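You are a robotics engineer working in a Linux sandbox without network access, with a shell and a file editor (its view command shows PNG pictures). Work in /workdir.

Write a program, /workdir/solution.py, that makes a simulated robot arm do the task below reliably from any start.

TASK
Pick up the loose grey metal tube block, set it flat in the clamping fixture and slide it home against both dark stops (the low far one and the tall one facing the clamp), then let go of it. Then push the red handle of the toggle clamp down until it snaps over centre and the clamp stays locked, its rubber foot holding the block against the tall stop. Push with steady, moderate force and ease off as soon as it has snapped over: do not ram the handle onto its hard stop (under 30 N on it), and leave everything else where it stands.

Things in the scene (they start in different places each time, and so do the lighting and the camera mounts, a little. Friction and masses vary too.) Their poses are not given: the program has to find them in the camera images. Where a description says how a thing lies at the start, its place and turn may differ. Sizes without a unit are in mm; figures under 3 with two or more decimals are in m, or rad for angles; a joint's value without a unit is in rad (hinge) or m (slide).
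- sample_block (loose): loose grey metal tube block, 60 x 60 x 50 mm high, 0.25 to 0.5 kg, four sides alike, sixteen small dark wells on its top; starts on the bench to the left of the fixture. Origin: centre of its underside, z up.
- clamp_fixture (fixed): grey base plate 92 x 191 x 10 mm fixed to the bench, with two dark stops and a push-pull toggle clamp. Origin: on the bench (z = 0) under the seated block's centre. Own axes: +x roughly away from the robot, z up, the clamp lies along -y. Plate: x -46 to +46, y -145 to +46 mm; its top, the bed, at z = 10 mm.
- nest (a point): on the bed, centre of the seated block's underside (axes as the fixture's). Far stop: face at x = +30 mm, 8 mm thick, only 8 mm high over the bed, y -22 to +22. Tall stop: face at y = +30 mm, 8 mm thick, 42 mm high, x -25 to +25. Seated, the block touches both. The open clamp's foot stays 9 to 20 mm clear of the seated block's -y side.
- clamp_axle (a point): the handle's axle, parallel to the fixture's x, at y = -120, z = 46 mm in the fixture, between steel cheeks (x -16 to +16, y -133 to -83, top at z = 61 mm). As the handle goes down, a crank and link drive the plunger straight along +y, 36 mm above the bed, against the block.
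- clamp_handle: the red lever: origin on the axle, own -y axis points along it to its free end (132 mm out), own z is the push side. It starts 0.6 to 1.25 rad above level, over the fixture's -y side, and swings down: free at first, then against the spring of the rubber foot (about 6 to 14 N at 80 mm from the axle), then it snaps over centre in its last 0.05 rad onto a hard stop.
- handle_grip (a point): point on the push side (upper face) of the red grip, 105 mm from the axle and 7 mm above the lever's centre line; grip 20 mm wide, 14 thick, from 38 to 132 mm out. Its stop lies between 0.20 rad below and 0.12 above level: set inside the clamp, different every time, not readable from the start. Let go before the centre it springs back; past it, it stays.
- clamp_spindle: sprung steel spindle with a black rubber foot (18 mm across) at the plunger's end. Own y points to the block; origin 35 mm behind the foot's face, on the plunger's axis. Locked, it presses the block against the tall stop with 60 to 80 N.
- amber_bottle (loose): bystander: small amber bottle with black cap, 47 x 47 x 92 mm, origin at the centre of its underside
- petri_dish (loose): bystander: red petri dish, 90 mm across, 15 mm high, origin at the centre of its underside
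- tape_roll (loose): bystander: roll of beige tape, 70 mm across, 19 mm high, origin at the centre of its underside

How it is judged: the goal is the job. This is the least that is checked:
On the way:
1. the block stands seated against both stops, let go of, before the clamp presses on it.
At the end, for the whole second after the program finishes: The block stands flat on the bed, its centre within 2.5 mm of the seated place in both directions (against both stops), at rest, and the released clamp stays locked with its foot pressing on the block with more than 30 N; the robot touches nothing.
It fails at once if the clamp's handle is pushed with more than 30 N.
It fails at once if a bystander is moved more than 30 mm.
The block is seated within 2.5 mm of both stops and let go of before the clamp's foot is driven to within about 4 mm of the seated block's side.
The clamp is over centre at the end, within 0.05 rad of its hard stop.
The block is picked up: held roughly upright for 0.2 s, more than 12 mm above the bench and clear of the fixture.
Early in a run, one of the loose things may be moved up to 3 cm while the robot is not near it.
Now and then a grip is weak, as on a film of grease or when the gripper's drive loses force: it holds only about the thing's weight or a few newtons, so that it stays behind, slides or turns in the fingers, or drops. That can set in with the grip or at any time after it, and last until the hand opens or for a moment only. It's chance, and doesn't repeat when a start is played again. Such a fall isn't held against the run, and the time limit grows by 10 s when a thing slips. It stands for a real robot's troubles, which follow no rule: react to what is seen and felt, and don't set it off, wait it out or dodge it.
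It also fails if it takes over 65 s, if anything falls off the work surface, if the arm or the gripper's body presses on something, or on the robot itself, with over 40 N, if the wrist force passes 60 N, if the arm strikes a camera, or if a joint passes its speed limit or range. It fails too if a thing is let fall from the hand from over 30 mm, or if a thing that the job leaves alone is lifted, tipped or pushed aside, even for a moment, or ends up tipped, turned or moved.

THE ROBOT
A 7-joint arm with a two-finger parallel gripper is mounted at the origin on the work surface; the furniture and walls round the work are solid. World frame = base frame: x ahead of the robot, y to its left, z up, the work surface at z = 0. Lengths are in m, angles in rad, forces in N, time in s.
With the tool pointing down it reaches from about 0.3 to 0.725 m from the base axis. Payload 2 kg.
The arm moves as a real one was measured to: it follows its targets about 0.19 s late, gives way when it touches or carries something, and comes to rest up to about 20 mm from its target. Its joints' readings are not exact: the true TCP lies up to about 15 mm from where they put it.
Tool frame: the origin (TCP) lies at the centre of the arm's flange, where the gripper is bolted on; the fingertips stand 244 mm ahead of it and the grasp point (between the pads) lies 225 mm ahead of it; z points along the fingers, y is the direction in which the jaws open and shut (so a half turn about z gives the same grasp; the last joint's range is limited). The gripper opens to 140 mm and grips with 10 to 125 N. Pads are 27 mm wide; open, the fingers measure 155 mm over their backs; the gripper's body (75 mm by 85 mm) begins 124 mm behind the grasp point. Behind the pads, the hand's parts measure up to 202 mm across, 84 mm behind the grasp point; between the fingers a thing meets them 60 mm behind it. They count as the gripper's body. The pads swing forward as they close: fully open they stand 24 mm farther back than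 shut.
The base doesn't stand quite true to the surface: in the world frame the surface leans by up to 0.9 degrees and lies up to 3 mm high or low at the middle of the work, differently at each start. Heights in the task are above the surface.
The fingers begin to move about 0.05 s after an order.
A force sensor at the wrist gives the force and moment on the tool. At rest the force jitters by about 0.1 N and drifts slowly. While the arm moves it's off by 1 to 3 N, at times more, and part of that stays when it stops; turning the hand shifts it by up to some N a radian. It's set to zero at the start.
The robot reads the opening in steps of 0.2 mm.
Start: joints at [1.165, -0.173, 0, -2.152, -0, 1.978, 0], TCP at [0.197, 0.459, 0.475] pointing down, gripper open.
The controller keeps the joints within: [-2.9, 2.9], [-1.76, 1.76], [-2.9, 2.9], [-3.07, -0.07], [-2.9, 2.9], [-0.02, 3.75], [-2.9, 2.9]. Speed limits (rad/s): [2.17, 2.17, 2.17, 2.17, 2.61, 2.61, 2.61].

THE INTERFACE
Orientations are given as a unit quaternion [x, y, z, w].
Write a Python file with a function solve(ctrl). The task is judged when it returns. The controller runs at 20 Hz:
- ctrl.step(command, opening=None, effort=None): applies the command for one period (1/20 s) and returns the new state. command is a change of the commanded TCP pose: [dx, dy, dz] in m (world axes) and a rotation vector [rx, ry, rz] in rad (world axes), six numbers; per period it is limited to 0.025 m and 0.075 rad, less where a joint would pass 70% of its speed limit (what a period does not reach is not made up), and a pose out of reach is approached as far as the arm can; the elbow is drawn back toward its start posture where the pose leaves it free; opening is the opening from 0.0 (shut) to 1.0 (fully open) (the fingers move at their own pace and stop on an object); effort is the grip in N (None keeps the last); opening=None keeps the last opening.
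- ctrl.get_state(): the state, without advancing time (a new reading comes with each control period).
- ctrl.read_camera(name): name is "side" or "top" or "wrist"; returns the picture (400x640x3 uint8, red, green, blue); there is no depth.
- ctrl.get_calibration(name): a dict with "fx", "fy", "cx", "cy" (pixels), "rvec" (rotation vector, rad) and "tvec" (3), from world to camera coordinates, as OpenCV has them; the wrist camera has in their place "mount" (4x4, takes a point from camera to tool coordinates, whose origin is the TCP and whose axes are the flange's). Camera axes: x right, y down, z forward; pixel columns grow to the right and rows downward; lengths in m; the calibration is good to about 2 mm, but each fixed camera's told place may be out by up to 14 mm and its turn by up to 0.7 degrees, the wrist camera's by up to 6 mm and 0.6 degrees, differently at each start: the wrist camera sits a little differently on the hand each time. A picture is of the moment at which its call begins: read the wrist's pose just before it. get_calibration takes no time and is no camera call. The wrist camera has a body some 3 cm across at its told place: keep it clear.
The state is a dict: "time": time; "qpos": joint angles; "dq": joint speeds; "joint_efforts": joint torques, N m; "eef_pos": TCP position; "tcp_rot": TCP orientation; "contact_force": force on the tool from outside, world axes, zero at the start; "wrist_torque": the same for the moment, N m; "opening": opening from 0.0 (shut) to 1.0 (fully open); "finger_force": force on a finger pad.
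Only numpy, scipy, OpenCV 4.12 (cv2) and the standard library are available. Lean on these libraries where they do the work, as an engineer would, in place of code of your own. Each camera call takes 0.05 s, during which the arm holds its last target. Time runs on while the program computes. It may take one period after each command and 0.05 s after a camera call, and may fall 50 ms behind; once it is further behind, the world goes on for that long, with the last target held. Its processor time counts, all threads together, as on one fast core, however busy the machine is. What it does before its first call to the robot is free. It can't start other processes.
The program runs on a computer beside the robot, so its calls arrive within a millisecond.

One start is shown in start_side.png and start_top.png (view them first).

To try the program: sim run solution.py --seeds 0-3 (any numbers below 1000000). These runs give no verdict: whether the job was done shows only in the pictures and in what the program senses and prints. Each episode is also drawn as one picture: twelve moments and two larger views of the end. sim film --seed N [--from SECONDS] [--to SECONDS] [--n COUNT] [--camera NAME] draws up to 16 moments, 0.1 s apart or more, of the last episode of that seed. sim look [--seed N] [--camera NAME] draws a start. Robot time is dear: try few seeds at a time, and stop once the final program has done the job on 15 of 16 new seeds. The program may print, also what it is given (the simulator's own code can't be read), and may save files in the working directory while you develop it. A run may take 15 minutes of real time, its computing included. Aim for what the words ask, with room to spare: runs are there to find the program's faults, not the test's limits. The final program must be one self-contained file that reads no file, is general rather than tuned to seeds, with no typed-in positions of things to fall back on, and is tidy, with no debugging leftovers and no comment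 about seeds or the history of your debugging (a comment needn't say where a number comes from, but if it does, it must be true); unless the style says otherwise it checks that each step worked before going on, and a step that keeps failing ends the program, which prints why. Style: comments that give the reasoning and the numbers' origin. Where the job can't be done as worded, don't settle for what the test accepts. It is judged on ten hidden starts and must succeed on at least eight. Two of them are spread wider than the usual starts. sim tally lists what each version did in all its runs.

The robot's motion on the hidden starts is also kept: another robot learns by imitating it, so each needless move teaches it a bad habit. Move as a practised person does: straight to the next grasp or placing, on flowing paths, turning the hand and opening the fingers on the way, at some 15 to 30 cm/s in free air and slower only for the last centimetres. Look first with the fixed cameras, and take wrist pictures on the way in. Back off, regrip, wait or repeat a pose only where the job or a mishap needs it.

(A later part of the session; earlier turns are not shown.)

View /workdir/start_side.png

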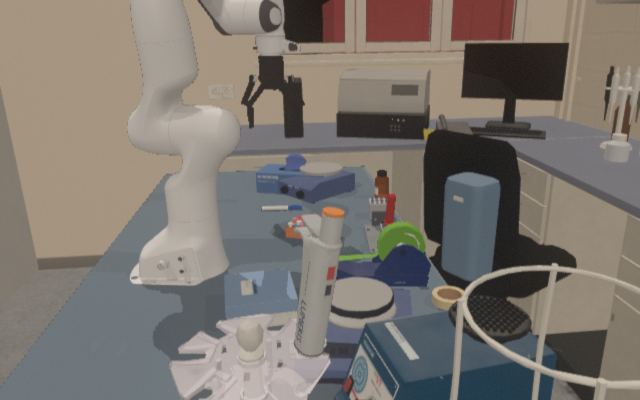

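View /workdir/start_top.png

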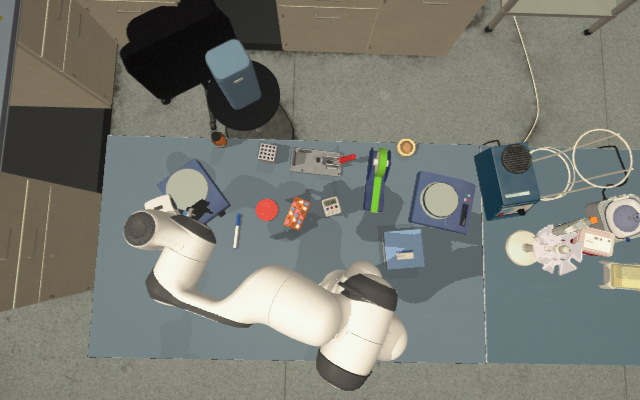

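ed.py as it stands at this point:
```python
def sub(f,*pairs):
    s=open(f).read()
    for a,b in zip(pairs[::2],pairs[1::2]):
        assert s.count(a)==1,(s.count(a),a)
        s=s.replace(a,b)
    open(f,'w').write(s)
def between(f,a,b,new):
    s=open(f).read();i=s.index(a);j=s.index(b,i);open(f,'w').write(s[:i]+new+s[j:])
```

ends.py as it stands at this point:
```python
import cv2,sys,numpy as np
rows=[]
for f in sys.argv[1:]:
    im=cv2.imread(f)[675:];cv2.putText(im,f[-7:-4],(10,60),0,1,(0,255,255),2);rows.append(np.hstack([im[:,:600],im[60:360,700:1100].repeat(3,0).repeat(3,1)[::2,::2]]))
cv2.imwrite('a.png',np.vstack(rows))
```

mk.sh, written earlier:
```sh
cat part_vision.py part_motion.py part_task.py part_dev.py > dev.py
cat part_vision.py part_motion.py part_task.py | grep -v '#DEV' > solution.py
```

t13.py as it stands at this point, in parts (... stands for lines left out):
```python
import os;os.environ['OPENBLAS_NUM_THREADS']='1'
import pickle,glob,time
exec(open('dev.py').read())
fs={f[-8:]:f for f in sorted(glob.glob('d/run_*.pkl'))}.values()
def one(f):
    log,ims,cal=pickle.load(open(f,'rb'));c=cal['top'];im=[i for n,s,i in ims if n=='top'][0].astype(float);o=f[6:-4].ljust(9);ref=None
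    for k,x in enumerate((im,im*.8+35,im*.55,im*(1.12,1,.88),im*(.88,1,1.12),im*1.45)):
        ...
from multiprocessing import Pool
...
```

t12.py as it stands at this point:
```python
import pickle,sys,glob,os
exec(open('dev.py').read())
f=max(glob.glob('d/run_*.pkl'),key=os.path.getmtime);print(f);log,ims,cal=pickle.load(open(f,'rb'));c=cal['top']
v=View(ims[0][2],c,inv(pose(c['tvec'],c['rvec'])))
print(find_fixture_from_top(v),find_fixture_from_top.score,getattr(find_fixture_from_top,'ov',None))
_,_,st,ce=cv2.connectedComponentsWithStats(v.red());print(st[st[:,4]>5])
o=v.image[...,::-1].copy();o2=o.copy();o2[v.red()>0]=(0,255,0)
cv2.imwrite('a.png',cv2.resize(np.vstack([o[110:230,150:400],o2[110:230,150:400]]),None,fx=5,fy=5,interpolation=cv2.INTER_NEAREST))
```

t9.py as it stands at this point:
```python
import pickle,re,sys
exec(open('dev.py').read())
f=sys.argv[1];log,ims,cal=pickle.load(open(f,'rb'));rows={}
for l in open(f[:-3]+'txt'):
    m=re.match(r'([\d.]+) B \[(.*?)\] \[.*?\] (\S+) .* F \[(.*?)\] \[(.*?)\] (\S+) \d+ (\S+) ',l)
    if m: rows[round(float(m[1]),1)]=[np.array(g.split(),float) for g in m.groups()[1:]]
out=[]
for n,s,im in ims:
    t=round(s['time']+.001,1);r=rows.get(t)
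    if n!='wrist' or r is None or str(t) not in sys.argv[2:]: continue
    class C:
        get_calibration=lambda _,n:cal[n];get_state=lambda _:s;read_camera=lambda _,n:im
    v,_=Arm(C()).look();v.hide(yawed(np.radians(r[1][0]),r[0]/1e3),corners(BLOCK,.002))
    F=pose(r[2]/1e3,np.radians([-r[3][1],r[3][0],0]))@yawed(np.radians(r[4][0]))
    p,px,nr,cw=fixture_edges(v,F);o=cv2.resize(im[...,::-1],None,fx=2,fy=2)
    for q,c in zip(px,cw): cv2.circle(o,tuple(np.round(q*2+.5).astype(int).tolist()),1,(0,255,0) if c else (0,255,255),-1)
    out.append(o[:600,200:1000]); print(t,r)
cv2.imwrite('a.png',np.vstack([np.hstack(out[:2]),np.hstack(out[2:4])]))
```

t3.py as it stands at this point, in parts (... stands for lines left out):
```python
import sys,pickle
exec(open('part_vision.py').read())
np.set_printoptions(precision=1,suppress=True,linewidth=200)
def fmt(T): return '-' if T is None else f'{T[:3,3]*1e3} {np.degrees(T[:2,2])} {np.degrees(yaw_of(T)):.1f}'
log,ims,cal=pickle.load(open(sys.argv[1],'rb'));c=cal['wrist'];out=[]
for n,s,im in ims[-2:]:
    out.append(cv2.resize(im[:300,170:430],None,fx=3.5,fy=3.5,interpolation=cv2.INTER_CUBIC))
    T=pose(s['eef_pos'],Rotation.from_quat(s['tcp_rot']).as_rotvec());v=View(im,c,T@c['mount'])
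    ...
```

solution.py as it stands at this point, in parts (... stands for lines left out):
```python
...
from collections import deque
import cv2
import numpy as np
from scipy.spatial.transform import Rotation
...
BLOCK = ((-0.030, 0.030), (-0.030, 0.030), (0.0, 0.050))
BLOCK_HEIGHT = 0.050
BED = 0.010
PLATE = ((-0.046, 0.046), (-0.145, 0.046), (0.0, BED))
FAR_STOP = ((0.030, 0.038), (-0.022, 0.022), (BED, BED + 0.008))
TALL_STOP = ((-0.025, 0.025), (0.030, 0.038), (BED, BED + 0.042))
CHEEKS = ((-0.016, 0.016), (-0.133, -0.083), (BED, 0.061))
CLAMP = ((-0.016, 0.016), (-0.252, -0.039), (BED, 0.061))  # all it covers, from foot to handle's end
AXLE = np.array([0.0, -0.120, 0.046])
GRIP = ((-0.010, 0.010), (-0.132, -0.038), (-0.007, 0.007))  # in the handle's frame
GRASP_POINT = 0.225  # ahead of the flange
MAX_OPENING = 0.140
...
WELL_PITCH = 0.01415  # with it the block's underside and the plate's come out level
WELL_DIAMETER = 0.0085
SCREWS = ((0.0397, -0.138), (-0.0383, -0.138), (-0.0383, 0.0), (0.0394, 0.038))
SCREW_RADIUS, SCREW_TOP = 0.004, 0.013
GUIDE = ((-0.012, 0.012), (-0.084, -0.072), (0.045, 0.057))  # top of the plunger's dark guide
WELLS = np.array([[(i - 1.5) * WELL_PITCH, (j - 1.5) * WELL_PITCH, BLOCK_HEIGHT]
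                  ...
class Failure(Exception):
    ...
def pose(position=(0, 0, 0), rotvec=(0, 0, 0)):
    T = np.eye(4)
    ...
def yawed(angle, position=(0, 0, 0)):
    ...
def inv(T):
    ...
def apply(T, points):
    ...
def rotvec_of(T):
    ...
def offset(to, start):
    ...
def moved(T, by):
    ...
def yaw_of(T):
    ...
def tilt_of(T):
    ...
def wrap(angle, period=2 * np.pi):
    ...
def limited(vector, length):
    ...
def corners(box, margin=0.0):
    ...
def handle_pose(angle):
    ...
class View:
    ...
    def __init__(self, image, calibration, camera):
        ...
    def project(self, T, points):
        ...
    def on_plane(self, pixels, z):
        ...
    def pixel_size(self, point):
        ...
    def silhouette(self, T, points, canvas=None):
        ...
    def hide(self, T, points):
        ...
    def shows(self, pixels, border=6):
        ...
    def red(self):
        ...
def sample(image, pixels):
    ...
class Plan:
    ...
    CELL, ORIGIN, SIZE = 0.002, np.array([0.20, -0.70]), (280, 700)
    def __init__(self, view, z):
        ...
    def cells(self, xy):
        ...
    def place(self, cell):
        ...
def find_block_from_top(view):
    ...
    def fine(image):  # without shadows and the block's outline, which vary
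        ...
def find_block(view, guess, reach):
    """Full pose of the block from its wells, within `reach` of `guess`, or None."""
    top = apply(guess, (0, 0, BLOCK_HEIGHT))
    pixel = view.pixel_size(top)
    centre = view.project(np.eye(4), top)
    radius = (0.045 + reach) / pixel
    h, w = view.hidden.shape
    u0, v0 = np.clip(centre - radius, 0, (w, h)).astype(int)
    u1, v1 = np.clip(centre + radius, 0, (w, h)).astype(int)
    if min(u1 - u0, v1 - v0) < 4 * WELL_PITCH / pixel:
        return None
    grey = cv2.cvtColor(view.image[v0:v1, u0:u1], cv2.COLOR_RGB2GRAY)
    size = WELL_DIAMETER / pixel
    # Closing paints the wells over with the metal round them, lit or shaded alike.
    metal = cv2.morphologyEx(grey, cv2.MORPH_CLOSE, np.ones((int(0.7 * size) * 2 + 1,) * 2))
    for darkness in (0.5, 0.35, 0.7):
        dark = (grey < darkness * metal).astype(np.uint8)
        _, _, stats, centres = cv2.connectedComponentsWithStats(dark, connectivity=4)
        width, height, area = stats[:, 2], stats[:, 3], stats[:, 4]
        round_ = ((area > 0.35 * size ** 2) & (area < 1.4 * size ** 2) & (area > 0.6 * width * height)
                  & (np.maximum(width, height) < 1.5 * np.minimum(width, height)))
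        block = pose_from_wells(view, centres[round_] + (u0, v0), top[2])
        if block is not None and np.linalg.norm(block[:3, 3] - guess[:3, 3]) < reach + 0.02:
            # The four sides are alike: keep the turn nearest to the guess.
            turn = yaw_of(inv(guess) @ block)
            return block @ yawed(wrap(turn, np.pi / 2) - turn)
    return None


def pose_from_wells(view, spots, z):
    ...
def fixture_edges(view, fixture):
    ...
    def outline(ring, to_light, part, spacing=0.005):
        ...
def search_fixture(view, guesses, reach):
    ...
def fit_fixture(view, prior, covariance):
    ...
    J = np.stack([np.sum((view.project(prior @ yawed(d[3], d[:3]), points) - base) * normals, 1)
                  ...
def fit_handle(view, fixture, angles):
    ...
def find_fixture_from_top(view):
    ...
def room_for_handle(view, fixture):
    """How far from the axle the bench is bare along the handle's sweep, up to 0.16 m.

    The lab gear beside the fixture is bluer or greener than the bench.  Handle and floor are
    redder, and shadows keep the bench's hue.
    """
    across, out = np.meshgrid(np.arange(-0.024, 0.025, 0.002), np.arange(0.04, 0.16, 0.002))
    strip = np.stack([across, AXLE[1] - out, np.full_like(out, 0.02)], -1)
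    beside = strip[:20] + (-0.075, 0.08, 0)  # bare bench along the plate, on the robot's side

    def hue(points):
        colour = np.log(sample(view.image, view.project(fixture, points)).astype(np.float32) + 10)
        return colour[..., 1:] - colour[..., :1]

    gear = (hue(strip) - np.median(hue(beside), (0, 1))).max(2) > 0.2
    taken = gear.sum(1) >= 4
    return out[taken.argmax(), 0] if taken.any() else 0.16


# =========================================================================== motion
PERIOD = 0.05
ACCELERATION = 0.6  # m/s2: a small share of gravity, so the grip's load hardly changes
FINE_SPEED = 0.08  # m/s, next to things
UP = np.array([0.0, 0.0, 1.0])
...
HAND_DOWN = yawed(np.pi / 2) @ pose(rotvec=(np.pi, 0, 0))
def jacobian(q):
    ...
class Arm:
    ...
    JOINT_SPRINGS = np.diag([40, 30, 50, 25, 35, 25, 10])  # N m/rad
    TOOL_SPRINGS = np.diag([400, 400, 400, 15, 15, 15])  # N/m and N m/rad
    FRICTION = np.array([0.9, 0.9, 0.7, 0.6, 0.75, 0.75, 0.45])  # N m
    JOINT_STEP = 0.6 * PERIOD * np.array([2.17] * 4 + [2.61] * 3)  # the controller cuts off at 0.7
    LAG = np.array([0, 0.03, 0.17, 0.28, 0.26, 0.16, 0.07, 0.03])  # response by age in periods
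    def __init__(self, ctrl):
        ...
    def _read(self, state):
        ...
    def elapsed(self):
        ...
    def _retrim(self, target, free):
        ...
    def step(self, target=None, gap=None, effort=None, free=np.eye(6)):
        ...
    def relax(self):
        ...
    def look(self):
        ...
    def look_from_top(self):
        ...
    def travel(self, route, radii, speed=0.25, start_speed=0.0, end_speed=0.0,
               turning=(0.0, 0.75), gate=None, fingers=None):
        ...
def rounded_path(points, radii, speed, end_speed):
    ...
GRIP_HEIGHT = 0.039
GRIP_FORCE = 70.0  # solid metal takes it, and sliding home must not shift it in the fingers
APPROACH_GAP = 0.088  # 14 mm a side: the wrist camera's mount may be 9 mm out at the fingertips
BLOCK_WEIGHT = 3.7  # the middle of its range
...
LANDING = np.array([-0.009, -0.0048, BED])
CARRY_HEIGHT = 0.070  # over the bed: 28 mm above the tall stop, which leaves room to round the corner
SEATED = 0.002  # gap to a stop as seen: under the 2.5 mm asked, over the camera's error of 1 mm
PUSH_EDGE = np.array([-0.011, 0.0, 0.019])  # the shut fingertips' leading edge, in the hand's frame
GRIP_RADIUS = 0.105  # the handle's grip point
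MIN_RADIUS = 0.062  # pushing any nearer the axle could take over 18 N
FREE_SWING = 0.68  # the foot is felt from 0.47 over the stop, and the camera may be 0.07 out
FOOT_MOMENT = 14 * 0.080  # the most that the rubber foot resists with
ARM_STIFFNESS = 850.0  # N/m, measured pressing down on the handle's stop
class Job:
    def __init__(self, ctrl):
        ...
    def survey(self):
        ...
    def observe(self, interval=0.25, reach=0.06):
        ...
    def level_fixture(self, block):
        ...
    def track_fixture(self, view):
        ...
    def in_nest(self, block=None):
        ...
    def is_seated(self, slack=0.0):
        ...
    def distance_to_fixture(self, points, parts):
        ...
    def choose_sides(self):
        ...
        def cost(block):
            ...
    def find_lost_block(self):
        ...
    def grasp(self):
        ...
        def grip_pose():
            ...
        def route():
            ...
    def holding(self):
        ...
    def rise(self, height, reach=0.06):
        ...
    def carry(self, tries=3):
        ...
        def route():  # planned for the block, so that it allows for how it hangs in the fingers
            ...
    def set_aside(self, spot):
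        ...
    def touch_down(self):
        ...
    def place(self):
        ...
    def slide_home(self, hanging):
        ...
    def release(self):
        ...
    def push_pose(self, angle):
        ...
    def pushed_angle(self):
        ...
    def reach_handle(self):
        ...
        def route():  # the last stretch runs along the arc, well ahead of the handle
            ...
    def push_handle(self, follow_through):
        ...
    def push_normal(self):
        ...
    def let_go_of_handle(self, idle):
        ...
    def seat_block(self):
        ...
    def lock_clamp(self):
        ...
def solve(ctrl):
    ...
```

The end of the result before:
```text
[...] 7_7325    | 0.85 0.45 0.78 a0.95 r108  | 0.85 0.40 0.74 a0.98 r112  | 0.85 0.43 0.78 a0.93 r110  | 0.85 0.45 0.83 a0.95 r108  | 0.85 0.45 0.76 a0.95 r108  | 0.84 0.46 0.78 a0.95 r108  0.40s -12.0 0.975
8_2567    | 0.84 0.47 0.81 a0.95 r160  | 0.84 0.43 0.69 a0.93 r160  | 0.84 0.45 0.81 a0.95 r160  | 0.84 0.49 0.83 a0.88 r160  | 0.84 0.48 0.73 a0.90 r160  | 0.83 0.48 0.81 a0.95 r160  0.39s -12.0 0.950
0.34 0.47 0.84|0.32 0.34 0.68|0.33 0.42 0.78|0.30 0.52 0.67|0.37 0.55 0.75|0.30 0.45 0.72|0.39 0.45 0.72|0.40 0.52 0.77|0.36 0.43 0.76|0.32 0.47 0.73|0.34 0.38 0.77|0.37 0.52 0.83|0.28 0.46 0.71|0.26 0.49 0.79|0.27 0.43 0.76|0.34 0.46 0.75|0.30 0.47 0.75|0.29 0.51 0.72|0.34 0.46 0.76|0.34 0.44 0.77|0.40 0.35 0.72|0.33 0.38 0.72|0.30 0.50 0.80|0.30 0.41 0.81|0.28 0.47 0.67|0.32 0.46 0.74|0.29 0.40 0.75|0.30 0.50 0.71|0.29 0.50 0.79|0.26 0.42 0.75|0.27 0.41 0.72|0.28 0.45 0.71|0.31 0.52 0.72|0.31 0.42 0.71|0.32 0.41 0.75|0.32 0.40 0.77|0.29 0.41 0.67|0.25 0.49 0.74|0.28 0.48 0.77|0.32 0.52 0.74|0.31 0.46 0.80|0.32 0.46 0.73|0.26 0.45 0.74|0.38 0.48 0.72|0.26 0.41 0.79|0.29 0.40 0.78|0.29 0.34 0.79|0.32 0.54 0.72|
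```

```bash
cd /workdir && cat > t14.py <<'EOF'
import os;os.environ['OPENBLAS_NUM_THREADS']='1'
import pickle,glob,time,re
src=open('dev.py').read().replace(".max(2) > 0.2",".max(2) > TH");exec(src)
fs=list({f[-8:]:f for f in sorted(glob.glob('d/run_*.pkl'))}.values())
def one(f):
    global TH
    if isinstance(f,int):
        c=pickle.load(open('d/p0.pkl','rb'))['top'][0];im=cv2.imread(f'looks/top_{f}.png')[...,::-1].astype(float);o=str(f).ljust(9)
    else:
        log,ims,cal=pickle.load(open(f,'rb'));c=cal['top'];im=[i for n,s,i in ims if n=='top'][0].astype(float);o=f[6:-4].ljust(9)
    r=None;vals=[]
    for x in (im,im*.8+35):
        v=View(np.clip(x,0,255).astype(np.uint8),c,inv(pose(c['tvec'],c['rvec'])));r=r or find_fixture_from_top(v);o+=' |'
        for TH in (.07,.1,.13,.16,.2): vals.append(min(120,room_for_handle(v,r[0])*1e3));o+=' %3d'%vals[-1]
    if not isinstance(f,int):
        txt=open(f[:-3]+'txt').read();m=re.findall(r'letgo (\S+) \[.*\] (\S+) (\S+)',txt)
        if m:
            g=re.findall(r' F \[(.*?)\] \[(.*?)\] (\S+) ',txt)[-1];g=[np.array(a.split(),float) for a in g];n,s,i=ims[-1]
            class C:
                get_calibration=lambda _,n:cal[n];get_state=lambda _:s;read_camera=lambda _,n:i
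            F=pose(g[0]/1e3,np.radians([-g[1][1],g[1][0],0]))@yawed(np.radians(g[2][0]))
            o+='   left %.2f old %.2f %.2f new %.2f %.2f'%(*map(float,m[-1]),*fit_handle(Arm(C()).look()[0],F,np.arange(-0.3, 1.3, 0.04)))
    elif np.ptp(vals)<3: return None
    return o
from multiprocessing import Pool
with Pool(4) as P: print('\n'.join(filter(None,P.map(one,fs+list(range(48))))))
EOF
python3 t14.py
```

```text
3_7630    | 120 120 120 120 120 | 120 120 120 120 120
10_9759   |  72  74  74  74  74 |  74  74  74  76  76   left 0.12 old 0.94 0.51 new 0.94 0.50
11_9252   | 112 112 112 114 114 | 112 114 116 118 120   left 0.15 old -0.30 0.63 new 0.10 0.65
12_0860   | 120 120 120 120 120 | 120 120 120 120 120   left 0.13 old 0.02 0.95 new 0.02 0.94
13_2435   | 120 120 120 120 120 | 120 120 120 120 120   left 0.10 old -0.02 0.93 new 0.10 0.93
14_8362   | 120 120 120 120 120 | 120 120 120 120 120   left 0.17 old 0.18 0.93 new 0.22 0.94
15_1755   | 120 120 120 120 120 | 120 120 120 120 120   left -0.03 old -0.10 0.97 new -0.06 0.94
16_8567   | 120 120 120 120 120 | 120 120 120 120 120   left 0.12 old -0.02 0.94 new -0.02 0.92
21_7704   | 120 120 120 120 120 | 120 120 120 120 120   left 0.13 old 0.18 0.94 new 0.22 0.94
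18_4153   |  98 100 100 100 100 | 100 100 102 102 104   left -0.05 old 0.62 0.46 new 0.62 0.47
19_8899   | 120 120 120 120 120 | 120 120 120 120 120   left 0.03 old -0.02 0.94 new 0.02 0.97
20_8151   | 120 120 120 120 120 | 120 120 120 120 120   left -0.13 old -0.18 0.98 new -0.18 0.95
22_5613   | 104 104 104 106 106 | 104 106 106 106 106
23_6333   | 120 120 120 120 120 | 120 120 120 120 120
24_6076   |  98  98 100 100 100 | 100 110 112 116 120
26_0573   | 120 120 120 120 120 | 120 120 120 120 120
28_9458   | 120 120 120 120 120 | 120 120 120 120 120   left -0.04 old -0.18 0.95 new -0.14 0.95
29_4561   | 120 120 120 120 120 | 120 120 120 120 120
4_8131    | 120 120 120 120 120 | 120 120 120 120 120
9_6371    |  92  92  94  94  94 |  92  94  96 102 120   left 0.13 old -0.26 0.53 new -0.30 0.53
6_9599    | 120 120 120 120 120 | 120 120 120 120 120   left -0.03 old 0.18 0.85 new 0.18 0.82
7_7325    | 106 108 108 108 108 | 108 108 110 110 110   left 0.04 old 0.54 0.53 new 0.54 0.54
8_2567    | 120 120 120 120 120 | 120 120 120 120 120   left 0.07 old 0.14 0.92 new 0.14 0.92
2         | 104 104 104 104 106 | 104 106 106 106 108
20        |  96  96  98  98  98 |  98  98 100 100 100
22        |  68  68  70  70  70 |  70  70  70  72  72
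25        |  90  92  92  92  94 |  92  94  94 100 120
33        | 110 112 112 112 112 | 112 114 114 114 116
38        | 116 118 118 120 120 | 120 120 120 120 120
44        | 102 102 102 102 104 | 102 104 104 104 106
```

```bash
cd /workdir && python3 - <<'EOF'
from ed import *
sub('part_vision.py',".max(2) > 0.2\n",".max(2) > 0.1  # bare bench: under 0.07\n")
EOF
sh mk.sh; cat > t15.py <<'EOF'
import os;os.environ['OPENBLAS_NUM_THREADS']='1'
import pickle,glob,re
exec(open('dev.py').read())
fs=[f for f in {f[-8:]:f for f in sorted(glob.glob('d/run_*.pkl'))}.values() if int(f.split('_')[1])>4]
def one(f):
    log,ims,cal=pickle.load(open(f,'rb'));rows={};out=[]
    for l in open(f[:-3]+'txt'):
        m=re.match(r'([\d.]+) B \[(.*?)\] \[.*?\] (\S+) .* F \[(.*?)\] \[(.*?)\] (\S+) \d+ (\S+) ',l)
        if m: rows[round(float(m[1])+.001,1)]=[np.array(g.split(),float) for g in m.groups()[1:]]
    for n,s,im in ims:
        r=rows.get(round(s['time']+.001,1))
        if n!='wrist' or r is None: continue
        row=[]
        for x in (im,im*.8+35,im*.65+60,im*.5,im*1.4):
            x=np.clip(x,0,255).astype(np.uint8)
            class C:
                get_calibration=lambda _,n:cal[n];get_state=lambda _:s;read_camera=lambda _,n:x
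            v,_=Arm(C()).look();B=yawed(np.radians(r[1][0]),r[0]/1e3);b=find_block(v,B,.06);v.hide(B,corners(BLOCK,.002))
            F=pose(r[2]/1e3,np.radians([-r[3][1],r[3][0],0]))@yawed(np.radians(r[4][0]))
            fit=fit_fixture(v,F,np.diag([.002]*3+[.004])**2) if r[5]>.3 else 1
            row+=[b is None,fit is None]
        out.append(row)
    return f,len(out),np.sum(out,0)
from multiprocessing import Pool
with Pool(4) as P:
    for r in P.map(one,fs): print(*r)
EOF
python3 t15.py
```

```text
d/run_10_9759.pkl 27 [0 0 0 0 0 0 0 0 0 0]
d/run_11_9252.pkl 22 [0 0 0 0 0 0 0 0 0 1]
d/run_12_0860.pkl 30 [0 0 0 0 0 0 0 0 0 0]
d/run_13_2435.pkl 30 [0 0 0 0 0 0 0 0 1 0]
d/run_14_8362.pkl 25 [0 1 0 1 2 0 0 0 3 1]
d/run_15_1755.pkl 24 [0 0 0 0 0 0 0 0 0 0]
d/run_16_8567.pkl 25 [0 0 0 0 0 0 0 0 0 0]
d/run_21_7704.pkl 27 [0 0 0 0 1 0 0 0 1 0]
d/run_18_4153.pkl 36 [0 0 0 0 0 0 0 0 0 0]
d/run_19_8899.pkl 25 [ 0  0  0  0  2  0  0  0 10  0]
d/run_20_8151.pkl 24 [0 0 0 0 0 0 0 0 0 0]
d/run_22_5613.pkl 14 [0 0 0 0 0 0 0 0 0 0]
d/run_23_6333.pkl 14 [0 0 0 0 0 0 0 0 0 0]
d/run_24_6076.pkl 15 [0 0 0 0 0 0 0 0 0 0]
d/run_26_0573.pkl 14 [0 5 0 6 2 7 0 5 3 5]
d/run_28_9458.pkl 25 [0 1 0 0 0 0 0 1 0 0]
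d/run_29_4561.pkl 0 0.0
d/run_9_6371.pkl 22 [0 0 0 0 0 0 0 0 0 0]
d/run_6_9599.pkl 21 [0 0 0 0 0 0 0 0 0 0]
d/run_7_7325.pkl 24 [0 0 0 0 0 0 0 0 5 0]
d/run_8_2567.pkl 33 [0 7 1 8 1 8 0 7 0 7]
```

```bash
cd /workdir && python3 - <<'EOF'
from ed import *
sub('part_vision.py',"for darkness in (0.5, 0.35, 0.7):","for darkness in (0.5, 0.35, 0.7, 0.85):  # the later ones for shadow edges, haze and glare")
EOF
sh mk.sh; python3 t15.py | grep -v '\[0 0 0 0 0 0 0 0 0 0\]'; md5sum solution.py; sim run solution.py --seeds 219-223 | tee o.txt | grep -v 'printed\|drawn'; python3 ends.py $(grep -o '/workdir/pics/.*png' o.txt)
```

View /workdir/a.png

```text
d/run_11_9252.pkl 22 [0 0 0 0 0 0 0 0 0 1]
d/run_14_8362.pkl 25 [0 1 0 1 0 0 0 0 1 1]
d/run_26_0573.pkl 14 [0 5 0 6 0 7 0 5 2 5]
d/run_28_9458.pkl 25 [0 1 0 0 0 0 0 1 0 0]
d/run_29_4561.pkl 0 0.0
d/run_8_2567.pkl 33 [0 7 1 8 1 8 0 7 0 7]
de5b25a1ae8421a7469371c7ee364814  solution.py
seed 219: ran (13.92 s, 0.23 s of it while the program computed)
  peaks (forces smoothed over 0.04 s; joint_speed as a share of its limit): {'wrist_N': 11.58, 'joint_speed': 0.52}
    done: the block is seated and the clamp is locked
seed 220: ran (13.85 s, 0.25 s of it while the program computed)
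  peaks (forces smoothed over 0.04 s; joint_speed as a share of its limit): {'wrist_N': 8.43, 'joint_speed': 0.4}
    done: the block is seated and the clamp is locked
seed 221: ran (14.13 s, 0.23 s of it while the program computed)
  peaks (forces smoothed over 0.04 s; joint_speed as a share of its limit): {'wrist_N': 7.32, 'joint_speed': 0.38}
    done: the block is seated and the clamp is locked
seed 222: ran (14.55 s, 0.25 s of it while the program computed)
  peaks (forces smoothed over 0.04 s; joint_speed as a share of its limit): {'wrist_N': 10.52, 'joint_speed': 0.37}
    done: the block is seated and the clamp is locked
seed 223: ran (14.14 s, 0.24 s of it while the program computed)
  peaks (forces smoothed over 0.04 s; joint_speed as a share of its limit): {'wrist_N': 8.36, 'joint_speed': 0.56}
    done: the block is seated and the clamp is locked
5 run
```

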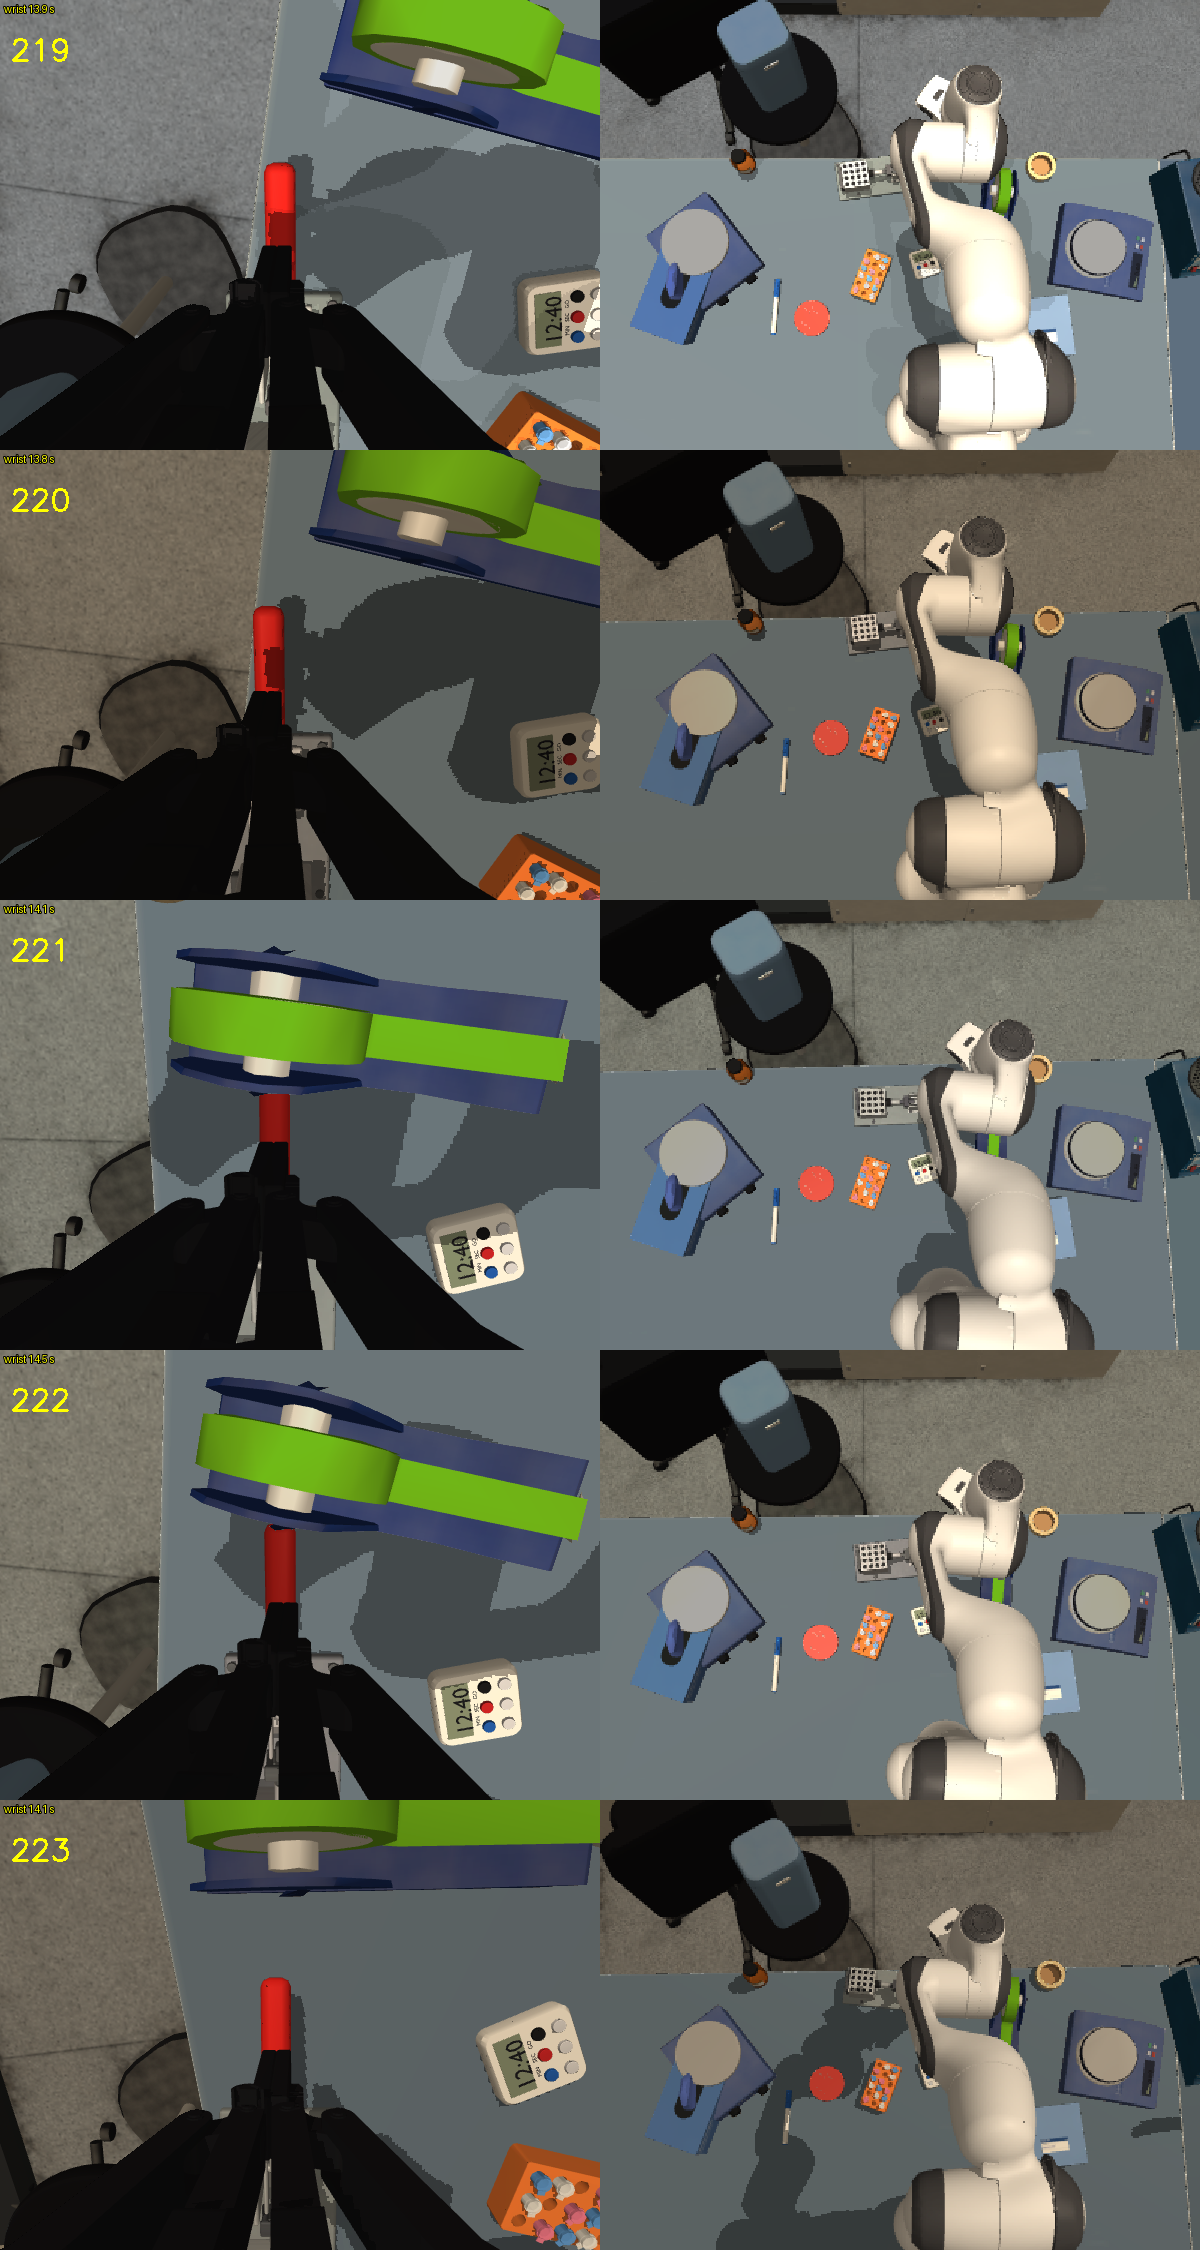

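```bash
cd /workdir && sim run solution.py --seeds 224-227 | tee o.txt | grep -v 'printed\|drawn'; python3 ends.py $(grep -o '/workdir/pics/.*png' o.txt)
```

View /workdir/a.png

```text
seed 224: ran (13.28 s, 0.28 s of it while the program computed)
  peaks (forces smoothed over 0.04 s; joint_speed as a share of its limit): {'wrist_N': 10.29, 'joint_speed': 0.5}
    done: the block is seated and the clamp is locked
seed 225: ran (14.3 s, 0.2 s of it while the program computed)
  peaks (forces smoothed over 0.04 s; joint_speed as a share of its limit): {'wrist_N': 10.14, 'joint_speed': 0.51}
    done: the block is seated and the clamp is locked
seed 226: ran (13.93 s, 0.18 s of it while the program computed)
  peaks (forces smoothed over 0.04 s; joint_speed as a share of its limit): {'wrist_N': 8.86, 'joint_speed': 0.52}
    done: the block is seated and the clamp is locked
seed 227: ran (13.96 s, 0.26 s of it while the program computed)
  peaks (forces smoothed over 0.04 s; joint_speed as a share of its limit): {'wrist_N': 8.9, 'joint_speed': 0.55}
    done: the block is seated and the clamp is locked
4 run
```

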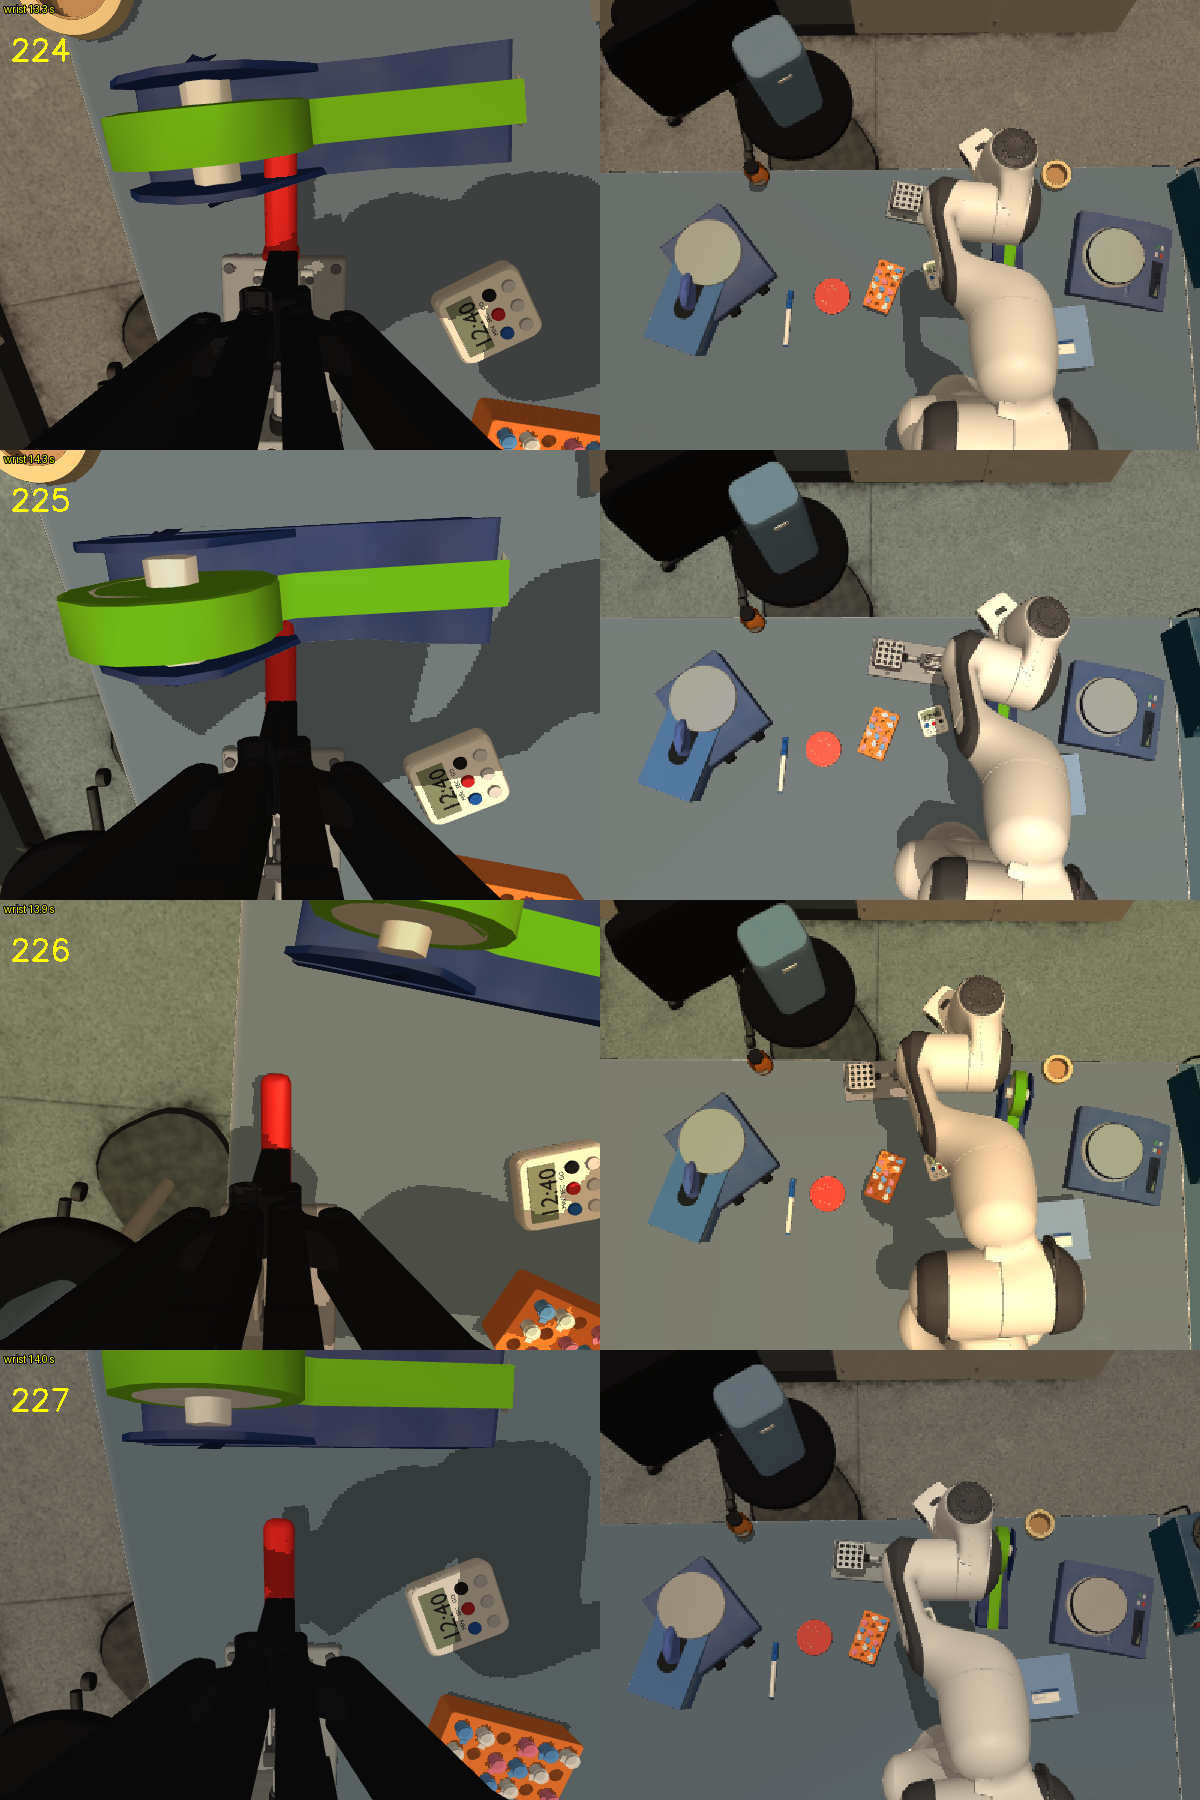

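```bash
cd /workdir && sim run solution.py --seeds 228-231 | tee o.txt | grep -v 'printed\|drawn'; python3 ends.py $(grep -o '/workdir/pics/.*png' o.txt)
```

View /workdir/a.png

```text
seed 228: ran (14.4 s, 0.25 s of it while the program computed)
  peaks (forces smoothed over 0.04 s; joint_speed as a share of its limit): {'wrist_N': 9.49, 'joint_speed': 0.46}
    done: the block is seated and the clamp is locked
seed 229: ran (13.53 s, 0.23 s of it while the program computed)
  peaks (forces smoothed over 0.04 s; joint_speed as a share of its limit): {'wrist_N': 10.78, 'joint_speed': 0.3}
    done: the block is seated and the clamp is locked
seed 230: ran (14.56 s, 0.21 s of it while the program computed)
  peaks (forces smoothed over 0.04 s; joint_speed as a share of its limit): {'wrist_N': 8.78, 'joint_speed': 0.55}
    done: the block is seated and the clamp is locked
seed 231: ran (13.41 s, 0.21 s of it while the program computed)
  peaks (forces smoothed over 0.04 s; joint_speed as a share of its limit): {'wrist_N': 9.17, 'joint_speed': 0.58}
    done: the block is seated and the clamp is locked
4 run
```

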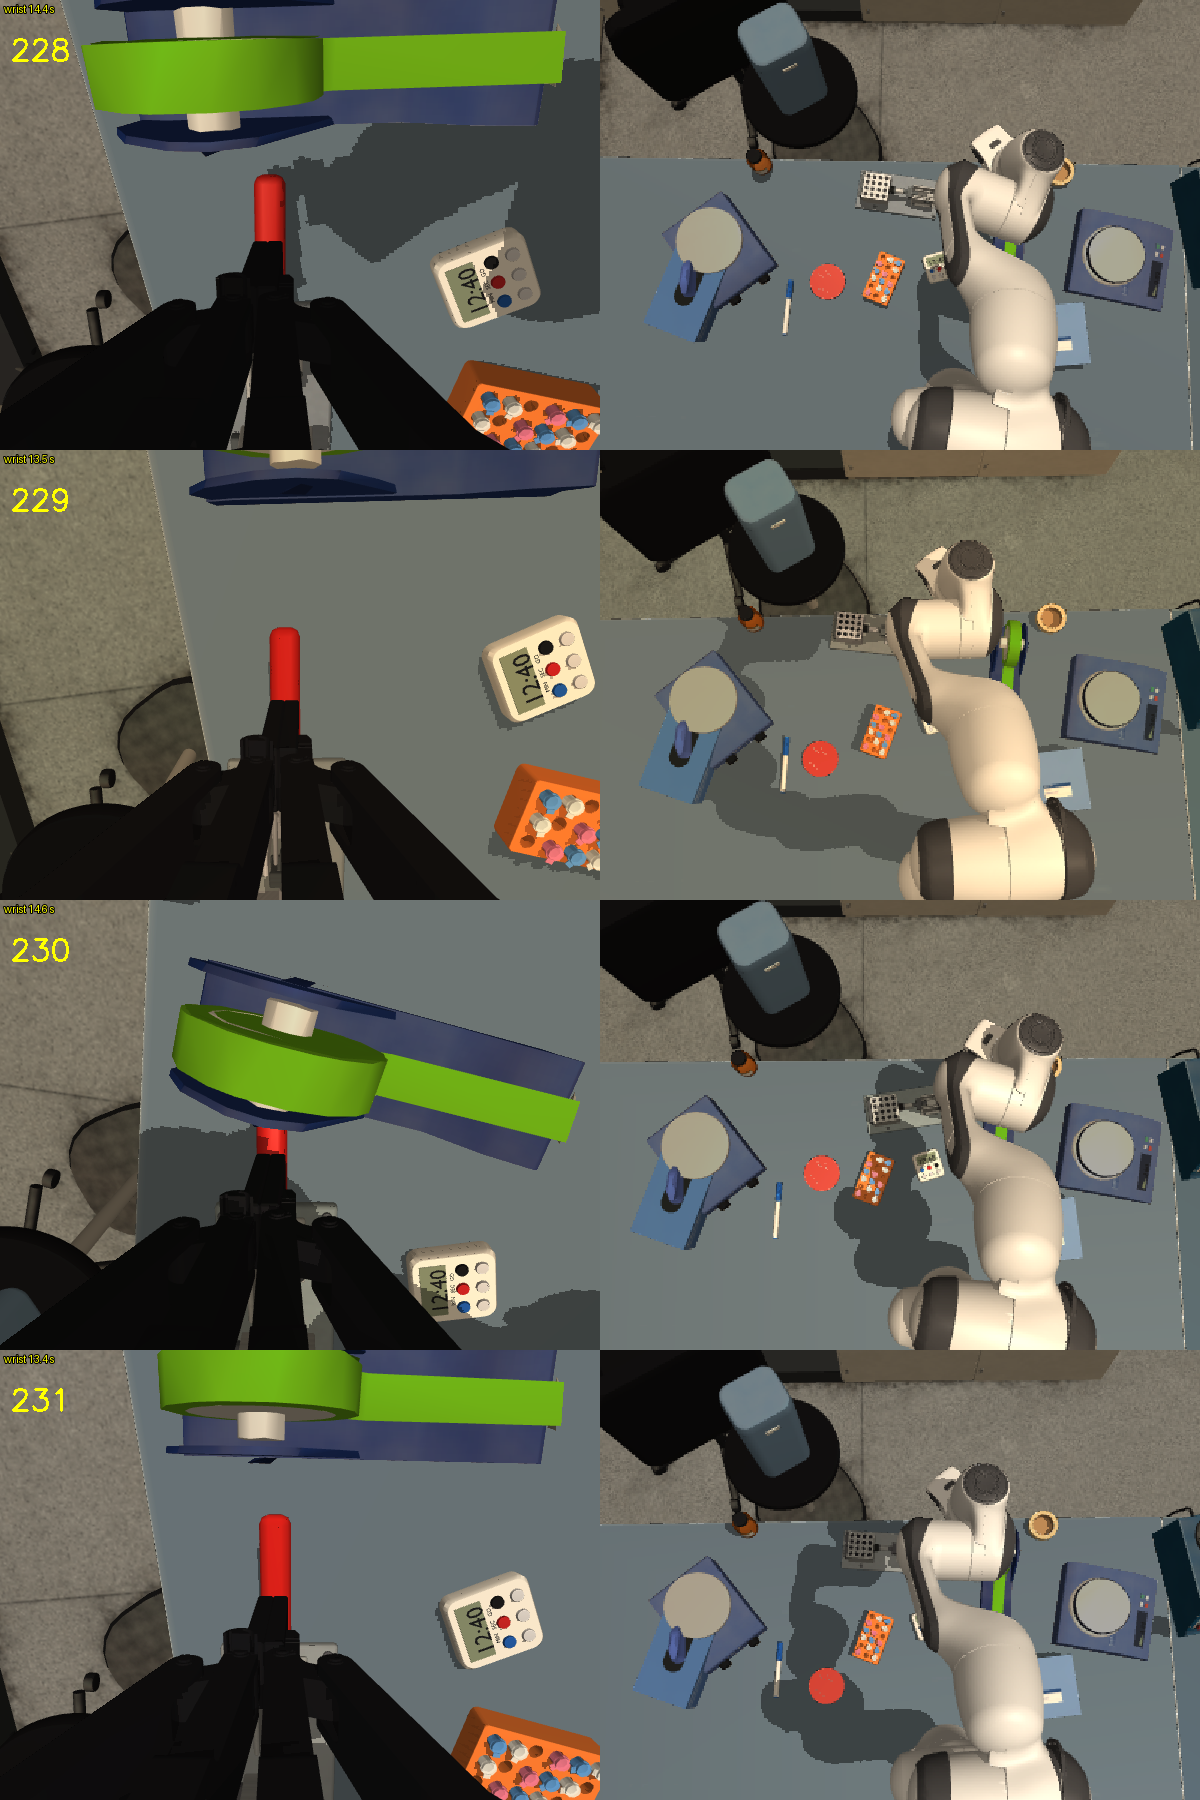

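```bash
cd /workdir && sim run solution.py --seeds 232-235 | tee o.txt | grep -v 'printed\|drawn'; python3 ends.py $(grep -o '/workdir/pics/.*png' o.txt); md5sum solution.py; sim tally | tail -25; grep -n -i 'seed\|dbg\|debug\|open(' solution.py
```

View /workdir/a.png

```text
seed 232: ran (14.64 s, 0.24 s of it while the program computed)
  peaks (forces smoothed over 0.04 s; joint_speed as a share of its limit): {'wrist_N': 8.42, 'joint_speed': 0.55}
    done: the block is seated and the clamp is locked
seed 233: ran (12.68 s, 0.23 s of it while the program computed)
  peaks (forces smoothed over 0.04 s; joint_speed as a share of its limit): {'wrist_N': 10.96, 'joint_speed': 0.56}
    done: the block is seated and the clamp is locked
seed 234: ran (13.72 s, 0.23 s of it while the program computed)
  peaks (forces smoothed over 0.04 s; joint_speed as a share of its limit): {'wrist_N': 10.57, 'joint_speed': 0.37}
    done: the block is seated and the clamp is locked
seed 235: ran (13.49 s, 0.19 s of it while the program computed)
  peaks (forces smoothed over 0.04 s; joint_speed as a share of its limit): {'wrist_N': 11.37, 'joint_speed': 0.38}
    done: the block is seated and the clamp is locked
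4 run
de5b25a1ae8421a7469371c7ee364814  solution.py
versions 1-10: 20 runs
version 11, inj_bench.py: 1 runs, on seeds 107; peak wrist force 10 N, highest fall 50 mm, largest shift of a thing to be left alone 0 mm
version 12, inj_nest.py: 1 runs, on seeds 108; peak wrist force 15 N, highest fall 17 mm, largest shift of a thing to be left alone 0 mm
version 13, inj_slip.py: 1 runs, on seeds 109; peak wrist force 11 N, highest fall 0 mm, largest shift of a thing to be left alone 0 mm
version 14, inj_stay.py: 1 runs, on seeds 106; peak wrist force 12 N, highest fall 0 mm, largest shift of a thing to be left alone 0 mm
version 15, inj_stop.py: 2 runs, on seeds 110-111; peak wrist force 10 N, highest fall 22 mm, largest shift of a thing to be left alone 0 mm
version 16, inj_edge.py: 2 runs, on seeds 112-113; peak wrist force 30 N, highest fall 13 mm, largest shift of a thing to be left alone 0 mm
version 17, inj_edge.py: 1 runs, on seeds 112; peak wrist force 11 N, highest fall 11 mm, largest shift of a thing to be left alone 0 mm
version 18, solution.py: 8 runs, on seeds 200-207; peak wrist force 11 N, highest fall 0 mm, largest shift of a thing to be left alone 0 mm
version 19, dev.py: 1 runs, on seeds 206; peak wrist force 11 N, highest fall 0 mm, largest shift of a thing to be left alone 0 mm
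version 20, dev.py: 2 runs, on seeds 206,219; peak wrist force 8 N, highest fall 0 mm, largest shift of a thing to be left alone 0 mm
version 21, solution.py: 12 runs, on seeds 208-219; peak wrist force 12 N, highest fall 0 mm, largest shift of a thing to be left alone 0 mm
version 22, solution.py as it stands: 17 runs, on seeds 219-235; peak wrist force 12 N, highest fall 0 mm, largest shift of a thing to be left alone 0 mm
```

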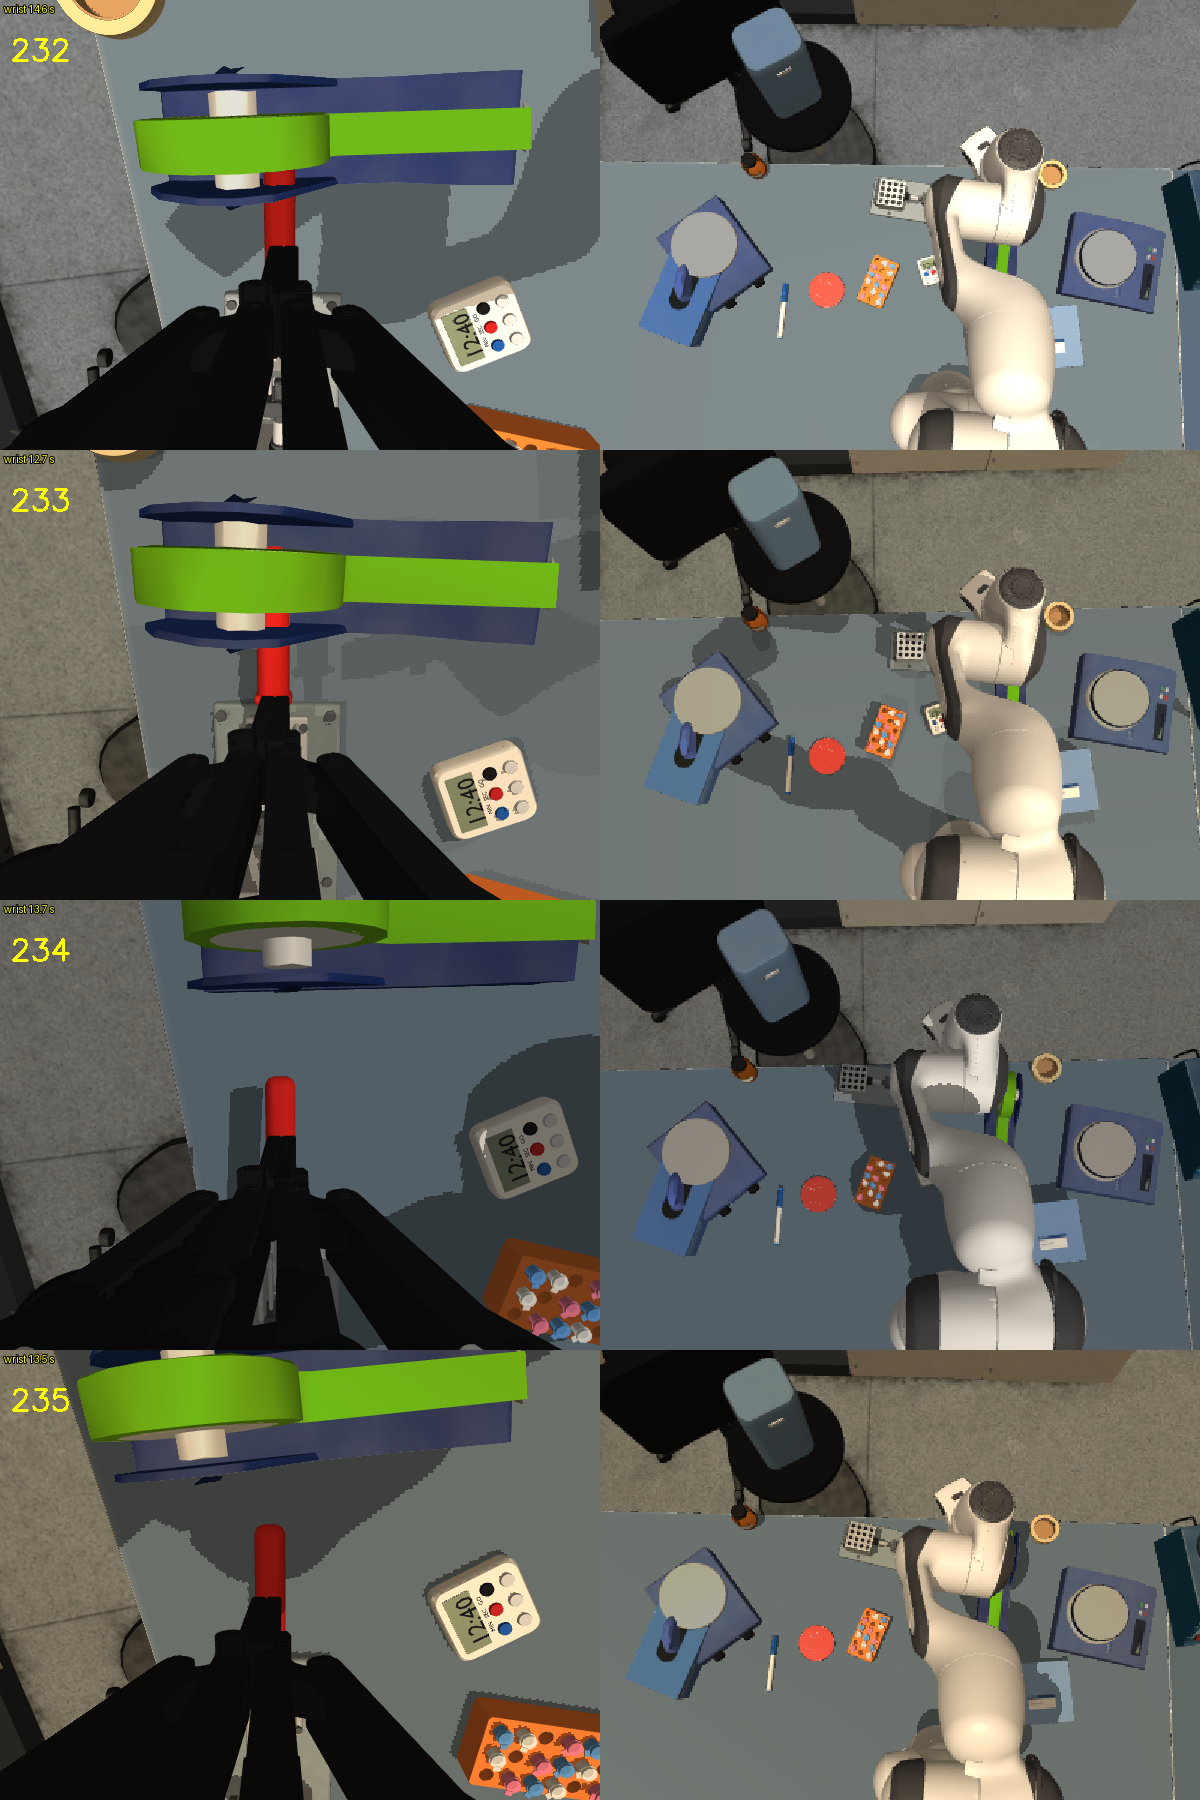

